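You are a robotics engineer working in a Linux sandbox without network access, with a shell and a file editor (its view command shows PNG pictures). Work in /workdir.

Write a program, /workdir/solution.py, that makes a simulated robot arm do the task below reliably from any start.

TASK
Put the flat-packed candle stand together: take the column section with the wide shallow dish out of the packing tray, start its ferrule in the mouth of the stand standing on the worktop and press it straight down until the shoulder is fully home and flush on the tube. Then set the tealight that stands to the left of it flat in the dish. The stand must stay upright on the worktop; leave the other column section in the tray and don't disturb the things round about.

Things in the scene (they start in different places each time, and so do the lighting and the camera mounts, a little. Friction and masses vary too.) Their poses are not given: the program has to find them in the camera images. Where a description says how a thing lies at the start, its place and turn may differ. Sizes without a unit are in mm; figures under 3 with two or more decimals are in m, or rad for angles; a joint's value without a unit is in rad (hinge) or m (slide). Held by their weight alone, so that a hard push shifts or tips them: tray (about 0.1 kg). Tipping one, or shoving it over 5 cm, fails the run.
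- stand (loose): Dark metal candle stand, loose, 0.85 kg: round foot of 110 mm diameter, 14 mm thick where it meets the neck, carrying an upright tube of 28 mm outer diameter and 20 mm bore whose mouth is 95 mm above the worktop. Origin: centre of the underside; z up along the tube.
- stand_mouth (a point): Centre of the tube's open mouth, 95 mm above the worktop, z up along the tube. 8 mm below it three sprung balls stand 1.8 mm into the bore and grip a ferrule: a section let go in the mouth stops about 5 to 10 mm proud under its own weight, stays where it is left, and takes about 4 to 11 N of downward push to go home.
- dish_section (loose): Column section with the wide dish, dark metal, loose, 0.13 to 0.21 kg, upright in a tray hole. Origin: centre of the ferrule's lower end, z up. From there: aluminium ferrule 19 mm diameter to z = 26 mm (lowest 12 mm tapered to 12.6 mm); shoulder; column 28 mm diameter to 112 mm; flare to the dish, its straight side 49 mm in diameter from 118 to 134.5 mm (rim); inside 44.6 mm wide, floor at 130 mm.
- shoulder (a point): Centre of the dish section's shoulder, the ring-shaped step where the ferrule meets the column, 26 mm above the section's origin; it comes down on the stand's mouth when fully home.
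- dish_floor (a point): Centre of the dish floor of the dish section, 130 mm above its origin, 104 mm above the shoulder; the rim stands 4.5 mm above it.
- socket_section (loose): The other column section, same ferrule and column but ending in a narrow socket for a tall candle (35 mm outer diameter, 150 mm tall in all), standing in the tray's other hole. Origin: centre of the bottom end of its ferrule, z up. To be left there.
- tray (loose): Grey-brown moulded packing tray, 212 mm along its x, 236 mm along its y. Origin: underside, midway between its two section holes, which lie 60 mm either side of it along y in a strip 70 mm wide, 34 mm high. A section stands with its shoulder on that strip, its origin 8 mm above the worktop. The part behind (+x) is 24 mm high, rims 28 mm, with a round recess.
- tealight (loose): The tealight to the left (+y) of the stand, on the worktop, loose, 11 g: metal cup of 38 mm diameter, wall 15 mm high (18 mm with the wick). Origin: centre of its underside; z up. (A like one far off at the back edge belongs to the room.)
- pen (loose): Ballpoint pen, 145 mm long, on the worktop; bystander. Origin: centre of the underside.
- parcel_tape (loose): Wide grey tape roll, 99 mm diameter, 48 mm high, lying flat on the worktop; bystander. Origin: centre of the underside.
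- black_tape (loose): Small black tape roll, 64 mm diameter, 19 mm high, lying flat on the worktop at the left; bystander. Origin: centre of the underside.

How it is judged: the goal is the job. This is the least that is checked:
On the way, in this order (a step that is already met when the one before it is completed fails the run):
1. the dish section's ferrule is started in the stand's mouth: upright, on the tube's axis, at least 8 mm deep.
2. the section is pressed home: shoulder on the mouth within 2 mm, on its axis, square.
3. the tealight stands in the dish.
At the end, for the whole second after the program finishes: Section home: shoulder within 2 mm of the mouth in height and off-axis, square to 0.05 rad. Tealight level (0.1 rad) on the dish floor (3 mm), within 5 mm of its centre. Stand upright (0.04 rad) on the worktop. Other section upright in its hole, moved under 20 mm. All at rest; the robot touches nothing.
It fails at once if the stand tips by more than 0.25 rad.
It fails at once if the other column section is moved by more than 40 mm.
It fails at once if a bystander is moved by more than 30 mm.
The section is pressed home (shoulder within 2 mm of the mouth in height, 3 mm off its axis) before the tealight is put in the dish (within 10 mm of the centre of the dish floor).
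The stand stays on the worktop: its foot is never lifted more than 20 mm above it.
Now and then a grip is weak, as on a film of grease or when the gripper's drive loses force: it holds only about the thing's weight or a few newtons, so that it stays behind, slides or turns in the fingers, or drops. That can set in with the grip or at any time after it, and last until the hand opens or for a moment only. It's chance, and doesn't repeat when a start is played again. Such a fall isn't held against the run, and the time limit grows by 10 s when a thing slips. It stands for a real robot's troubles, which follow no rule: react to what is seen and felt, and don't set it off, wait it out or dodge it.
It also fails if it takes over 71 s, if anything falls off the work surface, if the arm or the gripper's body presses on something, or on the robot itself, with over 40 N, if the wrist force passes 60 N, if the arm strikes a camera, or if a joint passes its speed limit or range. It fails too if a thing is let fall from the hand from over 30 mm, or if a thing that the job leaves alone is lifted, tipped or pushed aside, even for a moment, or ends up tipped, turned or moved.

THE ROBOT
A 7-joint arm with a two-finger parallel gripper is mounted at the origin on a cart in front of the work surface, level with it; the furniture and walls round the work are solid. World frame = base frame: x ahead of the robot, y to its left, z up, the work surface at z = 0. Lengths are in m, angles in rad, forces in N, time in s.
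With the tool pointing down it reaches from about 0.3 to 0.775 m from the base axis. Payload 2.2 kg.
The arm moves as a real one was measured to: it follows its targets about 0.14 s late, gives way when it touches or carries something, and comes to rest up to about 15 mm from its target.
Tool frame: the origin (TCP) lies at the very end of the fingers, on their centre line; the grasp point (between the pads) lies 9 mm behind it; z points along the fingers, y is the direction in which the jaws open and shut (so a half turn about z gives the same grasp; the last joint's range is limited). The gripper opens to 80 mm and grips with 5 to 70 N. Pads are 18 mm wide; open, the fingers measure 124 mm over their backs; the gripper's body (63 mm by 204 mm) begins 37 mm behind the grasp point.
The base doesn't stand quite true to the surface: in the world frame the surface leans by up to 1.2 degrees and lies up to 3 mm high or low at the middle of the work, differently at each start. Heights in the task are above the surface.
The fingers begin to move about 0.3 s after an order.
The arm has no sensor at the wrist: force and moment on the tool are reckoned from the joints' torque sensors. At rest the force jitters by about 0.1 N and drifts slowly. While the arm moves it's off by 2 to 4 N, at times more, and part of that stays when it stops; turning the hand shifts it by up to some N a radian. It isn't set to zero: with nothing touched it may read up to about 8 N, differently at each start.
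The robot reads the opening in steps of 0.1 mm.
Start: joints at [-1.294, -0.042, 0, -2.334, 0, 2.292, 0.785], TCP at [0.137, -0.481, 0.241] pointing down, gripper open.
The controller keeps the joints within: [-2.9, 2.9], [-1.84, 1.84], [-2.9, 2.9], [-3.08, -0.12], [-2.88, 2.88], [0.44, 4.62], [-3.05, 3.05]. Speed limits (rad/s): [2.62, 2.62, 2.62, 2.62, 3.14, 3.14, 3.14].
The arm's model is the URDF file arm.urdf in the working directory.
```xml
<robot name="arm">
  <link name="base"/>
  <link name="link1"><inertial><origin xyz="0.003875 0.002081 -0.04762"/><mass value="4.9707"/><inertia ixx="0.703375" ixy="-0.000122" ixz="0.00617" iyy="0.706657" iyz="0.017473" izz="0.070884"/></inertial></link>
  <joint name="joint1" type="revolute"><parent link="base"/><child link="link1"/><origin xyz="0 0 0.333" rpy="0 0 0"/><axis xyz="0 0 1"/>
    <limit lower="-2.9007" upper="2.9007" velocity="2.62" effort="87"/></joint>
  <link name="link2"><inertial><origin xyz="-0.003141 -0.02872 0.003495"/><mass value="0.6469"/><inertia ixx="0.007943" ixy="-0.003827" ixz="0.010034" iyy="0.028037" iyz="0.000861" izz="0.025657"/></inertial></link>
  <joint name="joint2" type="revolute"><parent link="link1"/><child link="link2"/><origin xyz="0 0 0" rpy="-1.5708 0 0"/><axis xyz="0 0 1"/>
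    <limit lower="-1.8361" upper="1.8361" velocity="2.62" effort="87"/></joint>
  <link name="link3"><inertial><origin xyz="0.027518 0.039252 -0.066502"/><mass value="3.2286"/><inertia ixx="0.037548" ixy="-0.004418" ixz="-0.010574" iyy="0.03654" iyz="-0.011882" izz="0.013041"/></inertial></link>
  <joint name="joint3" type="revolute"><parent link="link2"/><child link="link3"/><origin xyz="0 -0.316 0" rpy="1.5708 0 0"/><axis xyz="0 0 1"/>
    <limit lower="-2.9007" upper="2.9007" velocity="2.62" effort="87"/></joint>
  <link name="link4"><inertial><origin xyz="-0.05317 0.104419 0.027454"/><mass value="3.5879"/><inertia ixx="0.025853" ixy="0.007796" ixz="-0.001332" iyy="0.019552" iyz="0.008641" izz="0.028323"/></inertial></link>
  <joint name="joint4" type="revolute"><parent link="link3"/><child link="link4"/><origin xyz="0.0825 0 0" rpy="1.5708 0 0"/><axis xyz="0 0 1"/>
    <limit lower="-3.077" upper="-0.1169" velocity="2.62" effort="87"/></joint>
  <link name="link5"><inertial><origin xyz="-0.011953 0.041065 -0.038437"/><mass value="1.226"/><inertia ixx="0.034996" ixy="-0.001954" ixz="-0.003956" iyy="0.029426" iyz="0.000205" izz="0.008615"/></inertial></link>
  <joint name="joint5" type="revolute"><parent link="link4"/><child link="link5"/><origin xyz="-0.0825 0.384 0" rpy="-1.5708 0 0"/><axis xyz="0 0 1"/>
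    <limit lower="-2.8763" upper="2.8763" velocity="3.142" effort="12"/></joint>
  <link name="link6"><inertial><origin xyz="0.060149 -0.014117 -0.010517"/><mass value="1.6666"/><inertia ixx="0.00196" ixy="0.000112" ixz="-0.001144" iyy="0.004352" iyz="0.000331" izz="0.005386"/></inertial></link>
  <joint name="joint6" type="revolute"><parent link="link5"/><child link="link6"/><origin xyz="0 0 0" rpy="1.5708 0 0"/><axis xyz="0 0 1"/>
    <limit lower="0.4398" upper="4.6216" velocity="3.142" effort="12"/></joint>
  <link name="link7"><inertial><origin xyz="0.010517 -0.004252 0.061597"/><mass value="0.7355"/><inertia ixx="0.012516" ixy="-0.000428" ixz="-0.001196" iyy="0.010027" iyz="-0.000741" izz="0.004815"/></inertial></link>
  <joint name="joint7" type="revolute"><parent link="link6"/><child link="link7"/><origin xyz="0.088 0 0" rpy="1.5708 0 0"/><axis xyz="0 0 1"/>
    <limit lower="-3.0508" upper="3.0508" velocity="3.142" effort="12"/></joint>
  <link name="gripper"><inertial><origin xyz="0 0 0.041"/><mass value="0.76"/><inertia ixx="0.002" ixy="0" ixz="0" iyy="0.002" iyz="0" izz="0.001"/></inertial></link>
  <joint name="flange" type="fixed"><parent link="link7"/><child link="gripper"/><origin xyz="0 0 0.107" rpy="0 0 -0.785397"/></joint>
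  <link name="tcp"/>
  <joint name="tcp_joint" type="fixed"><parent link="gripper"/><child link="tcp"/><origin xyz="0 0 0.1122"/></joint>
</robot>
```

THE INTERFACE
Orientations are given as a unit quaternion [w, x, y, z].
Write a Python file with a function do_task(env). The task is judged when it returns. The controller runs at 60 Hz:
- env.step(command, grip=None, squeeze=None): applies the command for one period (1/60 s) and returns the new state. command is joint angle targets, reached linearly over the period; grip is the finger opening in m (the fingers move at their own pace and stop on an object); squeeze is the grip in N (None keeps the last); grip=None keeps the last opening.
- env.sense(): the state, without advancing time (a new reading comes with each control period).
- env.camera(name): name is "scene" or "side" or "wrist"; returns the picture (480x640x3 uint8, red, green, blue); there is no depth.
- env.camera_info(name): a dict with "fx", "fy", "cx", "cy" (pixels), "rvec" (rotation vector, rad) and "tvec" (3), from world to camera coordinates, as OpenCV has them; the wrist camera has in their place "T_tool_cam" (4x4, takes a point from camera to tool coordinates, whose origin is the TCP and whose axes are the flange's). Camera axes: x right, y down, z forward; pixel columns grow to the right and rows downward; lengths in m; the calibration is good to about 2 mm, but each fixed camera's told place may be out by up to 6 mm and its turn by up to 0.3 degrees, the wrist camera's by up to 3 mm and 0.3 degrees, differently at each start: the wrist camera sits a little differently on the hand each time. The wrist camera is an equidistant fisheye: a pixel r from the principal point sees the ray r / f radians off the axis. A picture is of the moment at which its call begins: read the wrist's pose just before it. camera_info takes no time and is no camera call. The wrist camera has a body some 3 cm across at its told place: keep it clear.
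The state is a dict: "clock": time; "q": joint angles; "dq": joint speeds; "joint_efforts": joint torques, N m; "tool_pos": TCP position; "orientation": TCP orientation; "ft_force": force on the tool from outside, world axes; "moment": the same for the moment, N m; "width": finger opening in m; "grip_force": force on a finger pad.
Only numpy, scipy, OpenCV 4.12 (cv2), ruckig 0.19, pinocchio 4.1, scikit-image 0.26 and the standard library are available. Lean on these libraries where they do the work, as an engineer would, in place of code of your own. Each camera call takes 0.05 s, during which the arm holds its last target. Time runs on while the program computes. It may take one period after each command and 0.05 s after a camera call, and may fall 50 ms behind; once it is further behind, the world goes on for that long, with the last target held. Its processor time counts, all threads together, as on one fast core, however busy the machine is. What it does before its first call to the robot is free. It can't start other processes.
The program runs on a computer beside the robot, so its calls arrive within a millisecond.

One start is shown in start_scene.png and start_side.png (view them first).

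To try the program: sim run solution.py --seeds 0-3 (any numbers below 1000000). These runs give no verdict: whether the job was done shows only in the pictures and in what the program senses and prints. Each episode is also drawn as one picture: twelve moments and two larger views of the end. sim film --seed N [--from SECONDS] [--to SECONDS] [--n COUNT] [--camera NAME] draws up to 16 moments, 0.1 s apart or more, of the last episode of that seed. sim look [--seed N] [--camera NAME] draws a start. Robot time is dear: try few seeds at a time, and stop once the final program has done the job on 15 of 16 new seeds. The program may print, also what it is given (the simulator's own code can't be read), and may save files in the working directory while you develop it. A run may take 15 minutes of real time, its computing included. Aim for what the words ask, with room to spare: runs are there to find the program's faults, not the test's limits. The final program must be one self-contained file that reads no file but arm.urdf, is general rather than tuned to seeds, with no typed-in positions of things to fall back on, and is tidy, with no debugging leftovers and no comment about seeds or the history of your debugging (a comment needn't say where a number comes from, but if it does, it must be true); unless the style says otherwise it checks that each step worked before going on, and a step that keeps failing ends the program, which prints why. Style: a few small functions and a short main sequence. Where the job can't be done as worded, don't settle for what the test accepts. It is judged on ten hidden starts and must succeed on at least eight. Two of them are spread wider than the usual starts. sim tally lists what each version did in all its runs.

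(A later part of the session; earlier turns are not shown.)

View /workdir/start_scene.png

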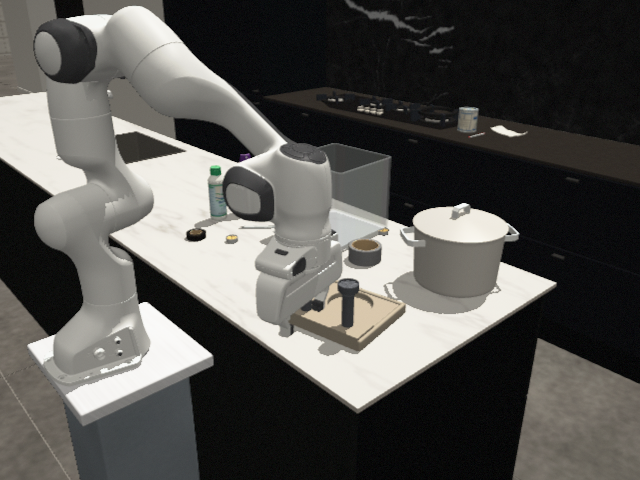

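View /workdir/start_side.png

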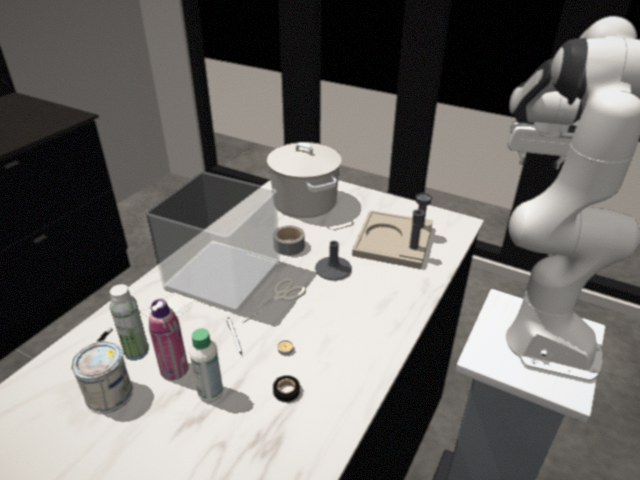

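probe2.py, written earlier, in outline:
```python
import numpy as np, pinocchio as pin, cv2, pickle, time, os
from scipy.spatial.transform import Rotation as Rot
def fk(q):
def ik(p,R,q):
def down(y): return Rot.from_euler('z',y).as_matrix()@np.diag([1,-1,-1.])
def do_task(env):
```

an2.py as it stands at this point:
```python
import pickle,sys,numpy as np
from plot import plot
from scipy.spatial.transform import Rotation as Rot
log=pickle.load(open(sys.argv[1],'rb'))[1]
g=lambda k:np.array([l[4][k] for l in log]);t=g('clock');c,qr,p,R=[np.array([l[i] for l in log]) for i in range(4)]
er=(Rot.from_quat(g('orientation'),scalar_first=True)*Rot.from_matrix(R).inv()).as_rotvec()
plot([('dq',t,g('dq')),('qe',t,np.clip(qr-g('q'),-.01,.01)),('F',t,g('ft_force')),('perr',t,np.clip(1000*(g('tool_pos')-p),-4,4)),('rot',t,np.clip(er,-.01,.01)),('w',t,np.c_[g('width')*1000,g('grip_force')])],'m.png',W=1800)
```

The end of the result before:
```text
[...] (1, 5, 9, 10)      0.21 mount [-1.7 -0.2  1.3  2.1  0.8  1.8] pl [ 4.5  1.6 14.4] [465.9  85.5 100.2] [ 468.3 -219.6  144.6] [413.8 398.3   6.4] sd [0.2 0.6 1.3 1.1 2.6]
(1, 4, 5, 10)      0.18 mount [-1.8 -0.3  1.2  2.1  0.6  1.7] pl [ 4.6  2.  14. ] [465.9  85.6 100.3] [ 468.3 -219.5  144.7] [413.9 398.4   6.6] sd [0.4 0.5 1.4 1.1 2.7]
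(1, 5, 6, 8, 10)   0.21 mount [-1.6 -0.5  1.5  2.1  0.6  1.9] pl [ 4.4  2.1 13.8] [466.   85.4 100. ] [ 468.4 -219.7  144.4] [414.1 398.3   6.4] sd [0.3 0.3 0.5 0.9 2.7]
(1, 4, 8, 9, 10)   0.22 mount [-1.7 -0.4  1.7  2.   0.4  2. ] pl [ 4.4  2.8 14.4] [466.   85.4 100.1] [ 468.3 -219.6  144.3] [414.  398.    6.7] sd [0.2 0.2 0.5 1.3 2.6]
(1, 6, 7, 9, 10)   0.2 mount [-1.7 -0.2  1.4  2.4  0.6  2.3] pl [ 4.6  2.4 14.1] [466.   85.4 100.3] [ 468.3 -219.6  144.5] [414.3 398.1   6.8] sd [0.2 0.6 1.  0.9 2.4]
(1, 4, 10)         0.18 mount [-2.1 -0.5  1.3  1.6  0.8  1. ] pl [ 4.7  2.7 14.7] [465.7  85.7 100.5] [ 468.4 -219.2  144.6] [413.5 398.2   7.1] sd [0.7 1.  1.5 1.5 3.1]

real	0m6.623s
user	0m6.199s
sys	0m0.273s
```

```bash
cd /workdir; python3 - <<'E'
from probe2 import *
np.set_printoptions(precision=2,suppress=True)
Kq=np.diag([40,30,50,25,35,25,10.])
for p in([.45,.1,.19],[.55,0,.19],[.66,-.05,.19]):
    q=np.array([0,0,0,-2.2,0,2.2,.785])
    for _ in range(100):q=ik(np.array(p),down(0),q)
    J=pin.computeFrameJacobian(M,D,q,F,pin.LOCAL_WORLD_ALIGNED).copy();G=pin.computeFrameJacobian(M,D,q,M.getFrameId('gripper'),pin.LOCAL_WORLD_ALIGNED)
    K=Kq+G.T@np.diag([400]*3+[15]*3)@G
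    print(p,np.linalg.inv(J@np.linalg.inv(K)@J.T)[:,2]*.03,q)
E
```

```text
[0.45, 0.1, 0.19] [-2.29 -0.52 22.29 -0.45  2.45  0.01] [ 0.2  -0.05  0.01 -2.51  0.    2.45  1.  ]
[0.55, 0, 0.19] [-0.48 -0.   19.12  0.    2.28  0.  ] [-0.    0.18 -0.   -2.2  -0.    2.38  0.79]
[0.66, -0.05, 0.19] [ 1.27 -0.09 16.88  0.15  2.19 -0.  ] [-0.07  0.48 -0.01 -1.74  0.    2.22  0.71]
```

```bash
cd /workdir; cat > solution.py <<'E'
"""Assemble the candle stand: dish section into the stand's tube, then the tealight into the dish.

The parts are found in one overview from the wrist camera and then measured by fitting their
outlines to close views. Poses are 4x4 matrices; a part's frame has z along its axis.
"""
from collections import namedtuple

import cv2
import numpy as np
import pinocchio as pin
import ruckig
from scipy import ndimage
from scipy.optimize import least_squares
from scipy.spatial.transform import Rotation
from skimage.feature import peak_local_max

cv2.setNumThreads(1)
inv, norm = np.linalg.inv, np.linalg.norm

DT = 1 / 60
TRIES = 4
MODEL = pin.buildModelFromUrdf("arm.urdf")
DATA = MODEL.createData()
TCP, FLANGE = MODEL.getFrameId("tcp"), MODEL.getFrameId("gripper")

# The arm's own behaviour, fitted to recorded motions and wrist pictures.
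JOINT_OFFSET = np.array([0, -1.1, 5.3, 0.2, 2.8, 4.3, 3.0]) * 1e-3
JOINT_STIFFNESS = np.diag([40, 30, 50, 25, 35, 25, 10.0])
FLANGE_STIFFNESS = np.diag([400, 400, 400, 15, 15, 15.0])
FRICTION = np.array([0.9, 1.2, 0.6, 0.8, 1.0, 0.42, 0.36])
PUSH_STIFFNESS = 1200.0

# Heights above each part's origin.
MOUTH, SHOULDER, DISH_FLOOR, RIM, SOCKET_TOP, WAX = 0.095, 0.026, 0.130, 0.1345, 0.150, 0.012
IN_TRAY, HOME = 0.008, MOUTH - SHOULDER
TRAVEL = 0.24  # fingertips above everything on the worktop

View = namedtuple("View", "image tool")
Part = namedtuple("Part", "pieces shade width grip_height squeeze")


class Failure(Exception):
    """A step did not work."""


# ---------------------------------------------------------------- geometry

def frame(x=0.0, y=0.0, z=0.0, *turn):
    """Pose from a shift and, optionally, a rotation vector."""
    pose = np.eye(4)
    pose[:3, 3] = x, y, z
    if turn:
        pose[:3, :3] = pin.exp3(np.array(turn, float))
    return pose


def downward(yaw=0.0, pitch=0.0):
    """Tool pose that points down, turned by yaw and leaning out by pitch."""
    return frame(0, 0, 0, *Rotation.from_euler("ZYX", [yaw, -pitch, np.pi]).as_rotvec())


def apply(pose, points):
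    return points @ pose[:3, :3].T + pose[:3, 3]


def lean(pose):
    """Angle between a pose's z axis and its parent's."""
    return np.arccos(min(1.0, pose[2, 2]))


def revolve(*profiles):
    """Convex pieces of a turned part, as points; each profile lists (radius, height) in mm."""
    angle = np.linspace(0, 2 * np.pi, 48, endpoint=False)
    ring = np.c_[np.cos(angle), np.sin(angle), np.ones(48)] / 1000
    return [np.vstack([ring * (r, r, z) for r, z in profile]) for profile in profiles]


# A part's shade weighs red, green and blue so that the part comes out darker than its background.
GREY, NOT_YELLOW = (1 / 3, 1 / 3, 1 / 3), (-0.5, -0.5, 1)
STAND = Part(revolve([(55, 0.5), (55, 6), (20, 14)], [(14, 14), (14, 95)]), GREY, None, None, None)
SECTION = Part(revolve([(14, 26), (14, 112)], [(14, 112), (24.4, 118), (24.4, 134.5)]),
               GREY, 0.049, 0.115, 60)
TEALIGHT = Part(revolve([(17.9, WAX * 1000)]), NOT_YELLOW, 0.038, 0.007, 20)


# ---------------------------------------------------------------- arm

def tool_pose(q):
    pin.framesForwardKinematics(MODEL, DATA, q)
    return DATA.oMf[TCP].homogeneous


def jacobian(q, link=TCP):
    return pin.computeFrameJacobian(MODEL, DATA, q, link, pin.LOCAL_WORLD_ALIGNED)


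def twist(start, goal):
    return np.r_[goal[:3, 3] - start[:3, 3], pin.log3(goal[:3, :3] @ start[:3, :3].T)]


def between(start, goal, share):
    step = share * twist(start, goal)
    pose = frame(0, 0, 0, *step[3:]) @ start
    pose[:3, 3] = start[:3, 3] + step[:3]
    return pose


def solve_ik(goal, q):
    """Joints for a pose close to that of q; while moving, the elbow is drawn upright."""
    for _ in range(2):
        J = jacobian(q)
        J_inv = np.linalg.pinv(J, 1e-3)
        step = J_inv @ twist(tool_pose(q), goal)
        upright = -norm(step) * q * [0, 0, 3, 0, 1, 0, 0]
        q = q + step + upright - J_inv @ J @ upright
    return q


class Arm:
    """Straight-line motion, with feedback that takes out the arm's lag, sag and friction."""

    def __init__(self, env):
        self.env, self.state = env, env.sense()
        self.q, self.dq, self.integral = self.joints(), np.zeros(7), np.zeros(7)
        self.opening, self.squeeze, self.load = 0.08, 20, None

    def joints(self):
        return self.state["q"] + JOINT_OFFSET

    def pose(self):
        return tool_pose(self.joints())

    def target(self):
        return tool_pose(self.q)

    def step(self, goal, soft_axis=None):
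        """Track goal for one period; along soft_axis the hand acts as a plain spring."""
        q = solve_ik(goal, self.q)
        dq, error = (q - self.q) / DT, self.q - self.joints()
        command = q - JOINT_OFFSET + 0.11 * dq + 0.012 * (dq - self.dq) / DT
        torque = np.zeros(7)
        if soft_axis is not None:
            J, axis = jacobian(q), np.r_[soft_axis, 0, 0, 0]
            behind = axis * (axis @ J @ error)
            give = np.linalg.pinv(J) @ behind
            command, error, torque = command - give, error - give, PUSH_STIFFNESS * J.T @ behind
        torque += FRICTION * np.tanh((dq + 2 * error) / 0.008)
        self.integral = np.clip(self.integral + 10 * DT * np.clip(error, -0.01, 0.01), -0.08, 0.08)
        J = jacobian(q, FLANGE)
        command += 1.6 * error + self.integral + 0.09 * (dq - self.state["dq"])
        command += np.linalg.solve(JOINT_STIFFNESS + J.T @ FLANGE_STIFFNESS @ J, torque)
        command = np.clip(command, MODEL.lowerPositionLimit + 0.01, MODEL.upperPositionLimit - 0.01)
        self.q, self.dq = q, dq
        self.state = self.env.step(command, grip=self.opening, squeeze=self.squeeze)

    def wait(self, seconds):
        goal = self.target()
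        for _ in range(round(seconds / DT)):
            self.step(goal)

    def move(self, goal, speed=0.45, settle=0.15):
        start = self.target()
        way = twist(start, goal)
        length = max(norm(way[:3]), 0.3 * norm(way[3:]), 1e-4)
        request, path = ruckig.InputParameter(1), ruckig.Trajectory(1)
        request.target_position, request.max_velocity = [length], [speed]
        request.max_acceleration, request.max_jerk = [1.1], [6.0]
        ruckig.Ruckig(1).calculate(request, path)
        for t in np.arange(DT, path.duration + DT + settle, DT):
            self.step(between(start, goal, path.at_time(min(t, path.duration))[0][0] / length))
        self.check_load()

    def push(self, axis, reach, force, speed):
        """Advance along axis until the given force resists; tell whether it did within reach."""
        start, forces, resisted = self.target(), [], False
        for travel in np.arange(0, reach + force / PUSH_STIFFNESS + 0.01, speed * DT):
            self.step(frame(*axis * travel) @ start, axis)
            forces.append(-axis @ self.state["ft_force"])
            resisted = len(forces) > 20 and np.mean(forces[-4:]) - np.median(forces[8:20]) > force
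            reached = axis @ twist(start, self.pose())[:3]
            if resisted or reached > reach:
                break
        self.q, self.dq = solve_ik(frame(*axis * reached) @ start, self.q), np.zeros(7)
        return resisted

    def fingers(self, opening):
        """Move the fingers and wait until they have stopped."""
        self.opening = opening
        self.wait(0.4)
        for _ in range(20):
            width = self.state["width"]
            self.wait(0.07)
            if abs(self.state["width"] - width) < 0.0003:
                break

    def grip(self, part):
        self.squeeze, self.load = part.squeeze, part
        self.fingers(0.0)
        self.check_load()

    def release(self):
        width = self.load.width if self.load else self.state["width"]
        self.load = None
        self.fingers(min(0.08, width + 0.024))

    def check_load(self):
        if self.load and abs(self.state["width"] - self.load.width) > 0.004:
            self.load, self.opening = None, 0.08
            raise Failure(f"the part is not in the fingers (opening {self.state['width']:.3f} m)")

    def rise(self, height):
        self.move(frame(z=max(0.0, height - self.target()[2, 3])) @ self.target(), settle=0)

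    def look(self):
        self.state = self.env.sense()
        return View(self.env.camera("wrist").astype(np.float32), self.pose())


# ---------------------------------------------------------------- measuring by outlines

class Camera:
    """The fisheye on the wrist."""

    def __init__(self, info):
        self.focal, self.centre = np.array([info["fx"], info["fy"]]), np.array([info["cx"], info["cy"]])
        self.mount = np.array(info["T_tool_cam"])
        self.hidden = np.zeros((480, 640), np.uint8)  # where the gripper is in the picture
        self.hidden[330:, :240] = self.hidden[330:, 380:] = self.hidden[430:] = 1

    def project(self, pose, points):
        """Pixels of points given in a frame whose pose in the camera's frame is known."""
        p = apply(pose, points)
        r = np.hypot(p[..., 0], p[..., 1]) + 1e-9
        return self.centre + self.focal * p[..., :2] * (np.arctan2(r, p[..., 2]) / r)[..., None]

    def pixels(self, view, points):
        return self.project(inv(view.tool @ self.mount).astype(np.float32), points)

    def aimed(self, x, y, z, yaw, pitch):
        """Tool pose that puts the camera at a point."""
        pose = downward(yaw, pitch)
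        return frame(*((x, y, z) - apply(pose, self.mount[:3, 3]))) @ pose


def sample(image, pixels):
    return cv2.remap(image, pixels.astype(np.float32), None, cv2.INTER_LINEAR)


def outline(camera, part, pose):
    """Points of the part on its visible outline, with their outward normals in the picture."""
    points, normals, covered = [], [], camera.hidden.copy()
    for piece in part.pieces:
        pixels = camera.project(pose, piece)
        hull = cv2.convexHull(pixels.astype(np.float32), returnPoints=False)[:, 0]
        cv2.fillPoly(covered, [np.round(pixels[hull]).astype(np.int32)], 1)
        hull = np.r_[hull, hull[0]]
        arc = np.r_[0, np.cumsum(norm(np.diff(pixels[hull], axis=0), axis=1))]
        stations = np.arange(0, arc[-1], 4.0) + [[-1], [0], [1]]
        before, at, after = np.dstack([np.interp(stations, arc, c, period=arc[-1]) for c in piece[hull].T])
        tangent = camera.project(pose, after) - camera.project(pose, before)
        points.append(at)
        normals.append(tangent[:, ::-1] * (1, -1) / (norm(tangent, axis=1, keepdims=True) + 1e-9))
    points, normals = np.vstack(points), np.vstack(normals)
    outside = camera.project(pose, points) + 2.5 * normals
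    free = ndimage.map_coordinates(covered, outside.T[::-1], order=0, cval=1) == 0
    if free.sum() < 8:
        raise Failure("a part is out of the camera's sight")
    return points[free], normals[free]


def find_edges(image, pixels, normals, reach):
    """The strongest dark-to-light edge within reach along each normal, and whether there is one."""
    offsets = np.arange(-reach - 0.5, reach + 0.6, 0.25)
    profiles = sample(image, pixels[:, None] + normals[:, None] * offsets[:, None])
    slope = 4 * ndimage.gaussian_filter1d(profiles, 2.5, axis=1, order=1, mode="nearest")
    best = slope.argmax(axis=1)
    found = (best > 1) & (best < len(offsets) - 2) & (slope.max(axis=1) > 3)
    edge = offsets[best] + 0.33  # edges show a third of a pixel inside the true outline
    return pixels + normals * edge[:, None], found


def fit(camera, sightings, poses_of, spread):
    """Adjust parameters, expected within spread of zero, until the outlines match the pictures.

    sightings lists (part, view) and poses_of(parameters) each one's pose in the camera's frame.
    Returns the parameters and, for each sighting, the share of its outline that lies on an edge.
    """
    images = [view.image @ np.float32(part.shade) for part, view in sightings]
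    x = np.zeros(len(spread))

    def misses(x):
        return [np.sum((camera.project(pose, points) - edges) * normals, axis=1) * found
                for pose, (points, normals, edges, found) in zip(poses_of(x * spread), matches)]

    for reach in (16, 10, 6, 3, 2, 2):
        matches = []
        for (part, _), image, pose in zip(sightings, images, poses_of(x * spread)):
            points, normals = outline(camera, part, pose)
            matches.append((points, normals, *find_edges(image, camera.project(pose, points), normals, reach)))
        weight = 2 / np.hypot(reach, 3 * np.concatenate(misses(x)))
        x = least_squares(lambda x: np.r_[weight * np.concatenate(misses(x)), x], x, method="lm", max_nfev=2).x
    return x * spread, [np.mean(match[3] & (abs(miss) < 1)) for match, miss in zip(matches, misses(x))]


def measure(camera, view, part, guesses, shift=(0.004, 0.004, 0.004), tilt=0.003):
    """The part's pose in the world, refined from the first of the guesses that fits well."""
    best = (0.0, None)
    for guess in guesses:
        pivot = frame(z=part.grip_height or 0)
        seen = inv(view.tool @ camera.mount) @ guess
        change = lambda x: pivot @ frame(*x, 0) @ inv(pivot)
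        x, (match,) = fit(camera, [(part, view)], lambda x: [seen @ change(x)], np.r_[shift, tilt, tilt])
        best = max(best, (match, guess @ change(x)), key=lambda result: result[0])
        if match > 0.75:
            break
    if best[0] < 0.5:
        raise Failure(f"a part is not where it should be ({best[0]:.0%} of its outline is seen)")
    return best[1]


# ---------------------------------------------------------------- finding things

CELL = 0.002
GRID = np.dstack(np.meshgrid(np.arange(0.26, 0.78, CELL), np.arange(-0.56, 0.52, CELL), 0.0,
                             indexing="ij")).astype(np.float32)


def plan_view(camera, view, height):
    """The picture laid on a level plane, as log colour relative to the bare worktop."""
    flat = np.log(sample(view.image, camera.pixels(view, GRID + np.float32([0, 0, height]))) + 12)
    return flat - np.median(flat[40:200:4, 180:430:4], axis=(0, 1))


def coverage(mask, radius):
    disc = cv2.getStructuringElement(cv2.MORPH_ELLIPSE, (2 * int(radius / CELL) + 1,) * 2)
    return cv2.filter2D(mask.astype(np.float32), -1, disc / disc.sum())


def roundness(flat, radius):
    """For each cell, the share of a circle round it along which the picture has an edge."""
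    gx, gy = cv2.Sobel(flat, -1, 1, 0, scale=1 / 8), cv2.Sobel(flat, -1, 0, 1, scale=1 / 8)
    xx, yy, xy = (product @ np.ones(3, np.float32) for product in (gx * gx, gy * gy, gx * gy))
    size = int(radius / CELL) + 3
    y, x = np.mgrid[-size:size + 1, -size:size + 1]
    ring = np.exp(-(np.hypot(x, y) - radius / CELL) ** 2 + 2j * np.arctan2(y, x))
    ring /= abs(ring).sum()
    strength = xx + yy + 0.04 ** 2
    return cv2.filter2D((xx - yy) / strength, -1, ring.real) + cv2.filter2D(2 * xy / strength, -1, ring.imag)


def peaks(score, least):
    cells = peak_local_max(score, min_distance=8, num_peaks=4, threshold_abs=least)
    return [(score[i, j], GRID[i, j, :2].astype(float)) for i, j in cells]


def find_stand(camera, view):
    flat = plan_view(camera, view, 0.005)
    for _, place in peaks(roundness(flat, 0.055) * coverage(flat[..., 0] < -0.25, 0.05), 0.5):
        return place
    raise Failure("the stand is not to be seen")


def find_tealight(camera, view):
    flat = plan_view(camera, view, WAX)
    wax = coverage(flat[..., 0] - flat[..., 2] > 0.35, 0.014)
    for _, place in peaks(roundness(flat, 0.018) * wax, 0.5):
        return place
    raise Failure("no upright tealight is to be seen")


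def find_sections(camera, view):
    """Places of the dish section and the socket section: a wide and a narrow top, 120 mm apart."""
    flat = plan_view(camera, view, 0.034)
    in_tray = np.minimum(1, 4 * coverage(flat[..., 0] - flat[..., 2] > 0.12, 0.04))
    column = in_tray * coverage(plan_view(camera, view, 0.07)[..., 0] < -0.25, 0.008)
    dishes = peaks(column * roundness(plan_view(camera, view, IN_TRAY + RIM), 0.0245), 0.35)
    sockets = peaks(column * roundness(plan_view(camera, view, IN_TRAY + SOCKET_TOP), 0.0175), 0.2)
    pairs = [(a + b, dish, socket) for a, dish in dishes for b, socket in sockets
             if abs(norm(dish - socket) - 0.12) < 0.012]
    if not pairs:
        raise Failure("the two sections are not to be seen in the tray")
    return max(pairs, key=lambda pair: pair[0])[1:]


def clutter(camera, views, points):
    """For each point, 0 if some view sees bare worktop through it, rising to 1 if none does."""
    result = np.ones(points.shape[:2])
    for view in views:
        grey = view.image.min(axis=2) * (1 - camera.hidden)
        bare = np.percentile(grey[:330:8, ::8], 70)
        seen = sample(cv2.erode(grey, np.ones((5, 5))), camera.pixels(view, points))
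        result = np.minimum(result, np.clip((0.8 - seen / bare) / 0.3, 0, 1))
    return result


def hand_points(opening):
    """Points a little outside the fingers, the gripper's body and the camera, in the tool frame."""
    boxes = [((-0.013, 0, 0.013), opening / 2 + np.array([0.002, 0.014, 0.027]), (0.002, -0.02)),
             ((-0.04, 0, 0.04), (0.06, 0.085, 0.112), (-0.042, -0.09)),
             ((0.075, 0.1), (0.005, 0.028), (-0.07, -0.11))]
    half = np.vstack([np.stack(np.meshgrid(*box), -1).reshape(-1, 3) for box in boxes])
    return np.vstack([half, half * (1, -1, 1)])


# ---------------------------------------------------------------- the job

class Job:
    """What is known of the scene, and the steps that act on it."""

    def __init__(self, env):
        self.arm, self.camera = Arm(env), Camera(env.camera_info("wrist"))
        self.surface = np.eye(4)

    def standing(self, place, height=0.0):
        return self.surface @ frame(*place, height)

    def look_from(self, *camera_pose):
        self.arm.move(self.camera.aimed(*camera_pose))
        return self.arm.look()

    def look_over(self):
        """A picture of the whole reach of the arm."""
        self.arm.rise(TRAVEL)
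        return self.look_from(0.41, -0.02, 0.58, 0, 0.35)

    def survey(self):
        """Find the parts; fit them, the worktop's lean and the camera's mount to several views."""
        camera = self.camera
        self.overview = view = self.look_over()
        stand, tealight = find_stand(camera, view), find_tealight(camera, view)
        dish, self.socket = find_sections(camera, view)
        sightings = [(STAND, view), (SECTION, view), (TEALIGHT, view),
                     (STAND, self.look_from(*stand + (0.02, 0.04), 0.33, 1.0, 0.05)),
                     (SECTION, self.look_from(*dish + (0.0, 0.01), 0.34, 0.9, 0.35)),
                     (SECTION, self.look_from(*dish + (0.074, -0.008), 0.28, 0, 0))]

        def model(x):
            surface = frame(0.5, 0, *x[6:9], 0) @ frame(-0.5)
            return (camera.mount @ frame(*x[:6]), surface, surface @ frame(*stand + x[9:11]),
                    surface @ frame(*dish + x[11:13], IN_TRAY), surface @ frame(*tealight + x[13:15]))

        def poses_of(x):
            mount, _, *poses = model(x)
            pose_of = dict(zip(map(id, (STAND, SECTION, TEALIGHT)), poses))
            return [inv(view.tool @ mount) @ pose_of[id(part)] for part, view in sightings]

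        spread = np.array([0.002] * 3 + [0.003] * 3 + [0.004, 0.012, 0.012] + [0.02] * 6)
        x, match = fit(camera, sightings, poses_of, spread)
        if min(match[3:]) < 0.5:
            raise Failure("the close views do not match the parts' shapes")
        camera.mount, self.surface, self.stand, self.section, self.tealight = model(x)

    def pick(self, part, pose, yaw=0.0):
        """Grip an upright part from above; return its pose in the tool frame."""
        grasp = pose @ frame(z=part.grip_height) @ downward(yaw)
        self.arm.move(grasp, speed=0.15)
        self.arm.grip(part)
        return inv(self.arm.pose()) @ pose

    def in_hand(self, part, held, slides):
        """Measure how the part sits in the fingers; it may have slid down since it was gripped."""
        view = self.arm.look()
        guesses = [view.tool @ held @ frame(z=-slide) for slide in slides]
        return inv(view.tool) @ measure(self.camera, view, part, guesses, (0.002, 0.002, 0.004), 0.04)

    def carry(self, goal):
        """Move the hanging section to goal, round the socket section if that is in the way."""
        start = self.arm.target()
        way = (goal - start)[:2, 3]
        share = np.clip((self.socket - start[:2, 3]) @ way / (way @ way), 0, 1)
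        gap = start[:2, 3] + share * way - self.socket
        if norm(gap) < 0.055:
            self.arm.move(frame(*gap * (0.065 / norm(gap) - 1)) @ between(start, goal, share), settle=0)
        self.arm.move(goal)

    def start_ferrule(self):
        """Take the section from the tray and start it in the mouth."""
        arm, down = self.arm, -self.surface[:3, 2]
        held = self.pick(SECTION, self.section)
        arm.move(frame(*-0.11 * down) @ arm.target(), speed=0.25, settle=0)
        self.carry(self.stand @ frame(-0.04, 0, MOUTH + 0.025) @ inv(held))
        held = self.in_hand(SECTION, held, (0, 0.006, 0.012, 0.018))
        arm.move(self.stand @ frame(z=MOUTH + 0.012) @ inv(held), settle=0.25)
        if arm.push(down, 0.012 + 0.011, force=6, speed=0.025):
            raise Failure("the ferrule does not enter the mouth")
        arm.check_load()

    def press_home(self):
        """Press the section down, let go and see whether the shoulder is on the tube."""
        arm, home = self.arm, self.stand @ frame(z=HOME)
        if arm.load is None:
            self.pick(SECTION, self.section)
        stopped = arm.push(-self.surface[:3, 2], 0.02, force=20, speed=0.02)
        arm.release()
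        arm.move(home @ frame(z=RIM + 0.035) @ downward())
        self.section = measure(self.camera, arm.look(), SECTION, [home @ frame(z=z) for z in (0, 0.007, 0.014)])
        proud = (inv(home) @ self.section)[2, 3]
        if not stopped or proud > 0.002:
            raise Failure(f"the section is not home ({proud * 1000:.1f} mm proud)")

    def free_yaw(self, views):
        """The turn of the hand that leaves most room when it grips the tealight."""
        yaws = np.arange(-1.6, 1.7, 0.2)
        grasp = self.tealight @ frame(z=TEALIGHT.grip_height)
        points = np.array([apply(grasp @ downward(yaw), hand_points(self.arm.opening)) for yaw in yaws])
        near_stand = norm(points[..., :2] - self.stand[:2, 3], axis=2) < 0.045
        cost = np.maximum(clutter(self.camera, views, points), near_stand).sum(axis=1)
        return yaws[np.argmin(ndimage.gaussian_filter1d(cost, 0.7) + 0.5 * abs(yaws))]

    def set_tealight(self):
        """Carry the tealight to the dish, set it down and see whether it lies flat."""
        arm, floor = self.arm, self.section @ frame(z=DISH_FLOOR)
        arm.opening = TEALIGHT.width + 0.02
        arm.move(self.tealight @ frame(z=TRAVEL) @ downward())
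        view = arm.look()
        self.tealight = measure(self.camera, view, TEALIGHT, [self.tealight], (0.005, 0.005, 0.001))
        yaw = self.free_yaw([self.overview, view])
        arm.move(self.tealight @ frame(z=TRAVEL) @ downward(yaw), settle=0)
        arm.move(self.tealight @ frame(z=0.045) @ downward(yaw))
        self.tealight = measure(self.camera, arm.look(), TEALIGHT, [self.tealight])
        held = self.pick(TEALIGHT, self.tealight, yaw)
        arm.rise(TRAVEL)
        arm.move(floor @ frame(z=0.02) @ inv(held))
        held = self.in_hand(TEALIGHT, held, (0, 0.004))
        arm.move(floor @ frame(z=0.011) @ inv(held), settle=0.25)
        arm.push(-self.surface[:3, 2], 0.011 + 0.002, force=2.5, speed=0.015)
        arm.release()
        arm.move(floor @ frame(z=0.05) @ downward(yaw))
        self.tealight = measure(self.camera, arm.look(), TEALIGHT, [floor], tilt=0.1)
        off = inv(floor) @ self.tealight
        if norm(off[:2, 3]) > 0.0045 or off[2, 3] > 0.003 or lean(off) > 0.1:
            raise Failure("the tealight is not flat in the dish")


def do_task(env):
    job = Job(env)
    try:
        job.survey()
        job.start_ferrule()
        job.press_home()
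        job.set_tealight()
        print("Done: the section is home and the tealight stands in the dish.")
    except Failure as why:
        print("Giving up:", why)
E
cat > devtail.py <<'E'

# ---- development logging
import pickle,os,time,traceback
np.set_printoptions(precision=1,suppress=True,linewidth=200)
LOG=[];VIEWS=[];_J=[]
def _wrap(cls,name,after):
    f=getattr(cls,name)
    def g(self,*a,**k):
        r=f(self,*a,**k);after(self,r,*a,**k);return r
    setattr(cls,name,g)
def _t(): return f"{_J[0].arm.state['clock']:5.1f}"
_wrap(Job,'__init__',lambda s,r,*a:_J.append(s))
_wrap(Arm,'step',lambda s,r,goal,*a,**k:LOG.append((None,s.q-JOINT_OFFSET,goal[:3,3].copy(),goal[:3,:3].copy(),dict(s.state,tool_pos=s.pose()[:3,3].copy()))))
_wrap(Arm,'look',lambda s,r:VIEWS.append((s.state['clock'],r.image.astype(np.uint8),r.tool)))
def _p(s,r,axis,reach,force,speed):
    print(_t(),'push',force,r,'tcp in stand',(inv(_J[0].stand)@s.pose())[:3,3]*1e3,'w',round(s.state['width']*1e3,1))
_wrap(Arm,'push',_p)
_wrap(Job,'free_yaw',lambda s,r,*a:print(_t(),'yaw',round(r,2)))
_wrap(Job,'survey',lambda s,r:print(_t(),'survey',[x[:3,3]*1e3 for x in(s.stand,s.section,s.tealight)],s.socket*1e3))
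_fit=fit
def fit(c,s,p,sp):
    x,m=_fit(c,s,p,sp);print(_t(),' fit',{id(STAND):'stand',id(SECTION):'sec',id(TEALIGHT):'tea'}[id(s[0][0])],x*1e3,np.array(m)*100);return x,m
_do=do_task
def do_task(env):
    try:_do(env)
    except Exception: traceback.print_exc();raise
    finally:
        j=_J[0];key='%d_%d'%tuple(np.round(j.stand[:2,3]*1e3)) if hasattr(j,'stand') else str(time.time())
        print(_t(),'key',key)
        pickle.dump((dict(mount=j.camera.mount,info=env.camera_info('wrist'),**{k:v for k,v in vars(j).items() if isinstance(v,np.ndarray)}),LOG,VIEWS),open(f'data/r_{key}.pkl','wb'))
E
cat solution.py devtail.py > dev.py; sim run dev.py --seeds 0-1
```

```text
seed 0: ran (30.17 s, 1.47 s of it while the program computed)
  peaks (forces smoothed over 0.04 s; joint_speed as a share of its limit): {'wrist_N': 22.42, 'joint_speed': 0.66}
  printed:
      7.5  fit stand [-2.2 -1.9  0.8  0.6  3.4  2.3  2.4  9.2  0.5  1.9  0.3  2.3  0.3  2.6 -2.5] [100.   87.8 100.  100.   98.6 100. ]
      7.5 survey [array([551.9, -47.7,   1.9]), array([ 520.3, -333.7,    7.3]), array([454.6, 219.5,   4.4])] [ 504. -216.]
     12.4  fit sec [ 0.4 -0.1  1.1  0.   0.7] [98.7]
     14.3 push 6 False tcp in stand [ -0.2  -0.1 197.6] w 47.9
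     16.0 push 20 True tcp in stand [ -0.2  -0.2 183.3] w 47.9
     17.6  fit sec [-0.4 -0.2  0.3  0.5 -0.9] [80.5]
     19.0  fit tea [ 0.1 -0.1  0.2  0.   0. ] [100.]
     19.0 yaw -1.0
     21.5  fit tea [-1.   2.  -2.7 -1.3 -0.5] [75.8]
     25.6  fit tea [  0.6  -0.2   2.  -58.9 -25.1] [86.4]
     27.2 push 2.5 True tcp in stand [ -0.6   0.2 204.6] w 36.6
     28.7  fit tea [  1.2  -1.    0.  -68.9 -26. ] [98.5]
    Done: the section is home and the tealight stands in the dish.
     28.7 key 552_-48
seed 1: ran (28.45 s, 1.07 s of it while the program computed)
  peaks (forces smoothed over 0.04 s; joint_speed as a share of its limit): {'wrist_N': 21.94, 'joint_speed': 0.7}
  printed:
      7.4  fit stand [ 0.8 -1.1  0.8  1.5  1.5  1.6  1.4 -2.2 14.3  2.8 -2.9 -2.5 -1.9  1.8 -4.7] [ 98.1  97.5 100.   97.   78.1  99.1]
      7.4 survey [array([590.8,   3.1,   0.1]), array([ 477.7, -281.9,   10.3]), array([481.8, 237.3,   1.1])] [ 508. -398.]
     11.3  fit sec [-0.4  0.3 -0.4 -4.7 -1.8] [92.8]
     13.3 push 6 False tcp in stand [  0.6  -0.4 198.9] w 47.9
     15.0 push 20 True tcp in stand [  0.5  -0.4 183.2] w 47.9
     16.6  fit sec [-0.  -0.   0.2 -0.2  1. ] [81.6]
     18.0  fit tea [0.2 0.5 0.1 0.  0. ] [100.]
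     18.0 yaw 0.2
     20.0  fit tea [-2.   0.3 -2.4  0.1 -1.3] [77.3]
     23.9  fit tea [  0.4   0.7   1.7   6.6 -54.5] [90.1]
     25.5 push 2.5 True tcp in stand [ -0.   -0.6 204.6] w 36.6
     27.0  fit tea [  1.5   0.3   0.1   6.1 -63.9] [100.]
    Done: the section is home and the tealight stands in the dish.
     27.0 key 591_3
seed 0 drawn, picture: /workdir/pics/film_17_0.png
seed 1 drawn, picture: /workdir/pics/film_17_1.png
2 run
```

View /workdir/pics/film_17_0.png

```bash
cd /workdir; cat > views.py <<'E'
import pickle,sys,cv2,numpy as np
d=pickle.load(open(f'data/r_{sys.argv[1]}.pkl','rb'));a=int(sys.argv[2]) if len(sys.argv)>2 else 0
im=[cv2.putText(v[1][...,::-1].copy(),f'{v[0]:.1f}',(5,20),0,.7,(0,0,255),2) for v in d[2][a:a+9]];im+=[im[0]*0]*(-len(im)%3)
cv2.imwrite('m0.png',np.vstack([np.hstack(im[i:i+3]) for i in range(0,len(im),3)]))
E
python3 views.py 552_-48 1; python3 an2.py data/r_552_-48.pkl
```

View /workdir/m0.png

View /workdir/m.png

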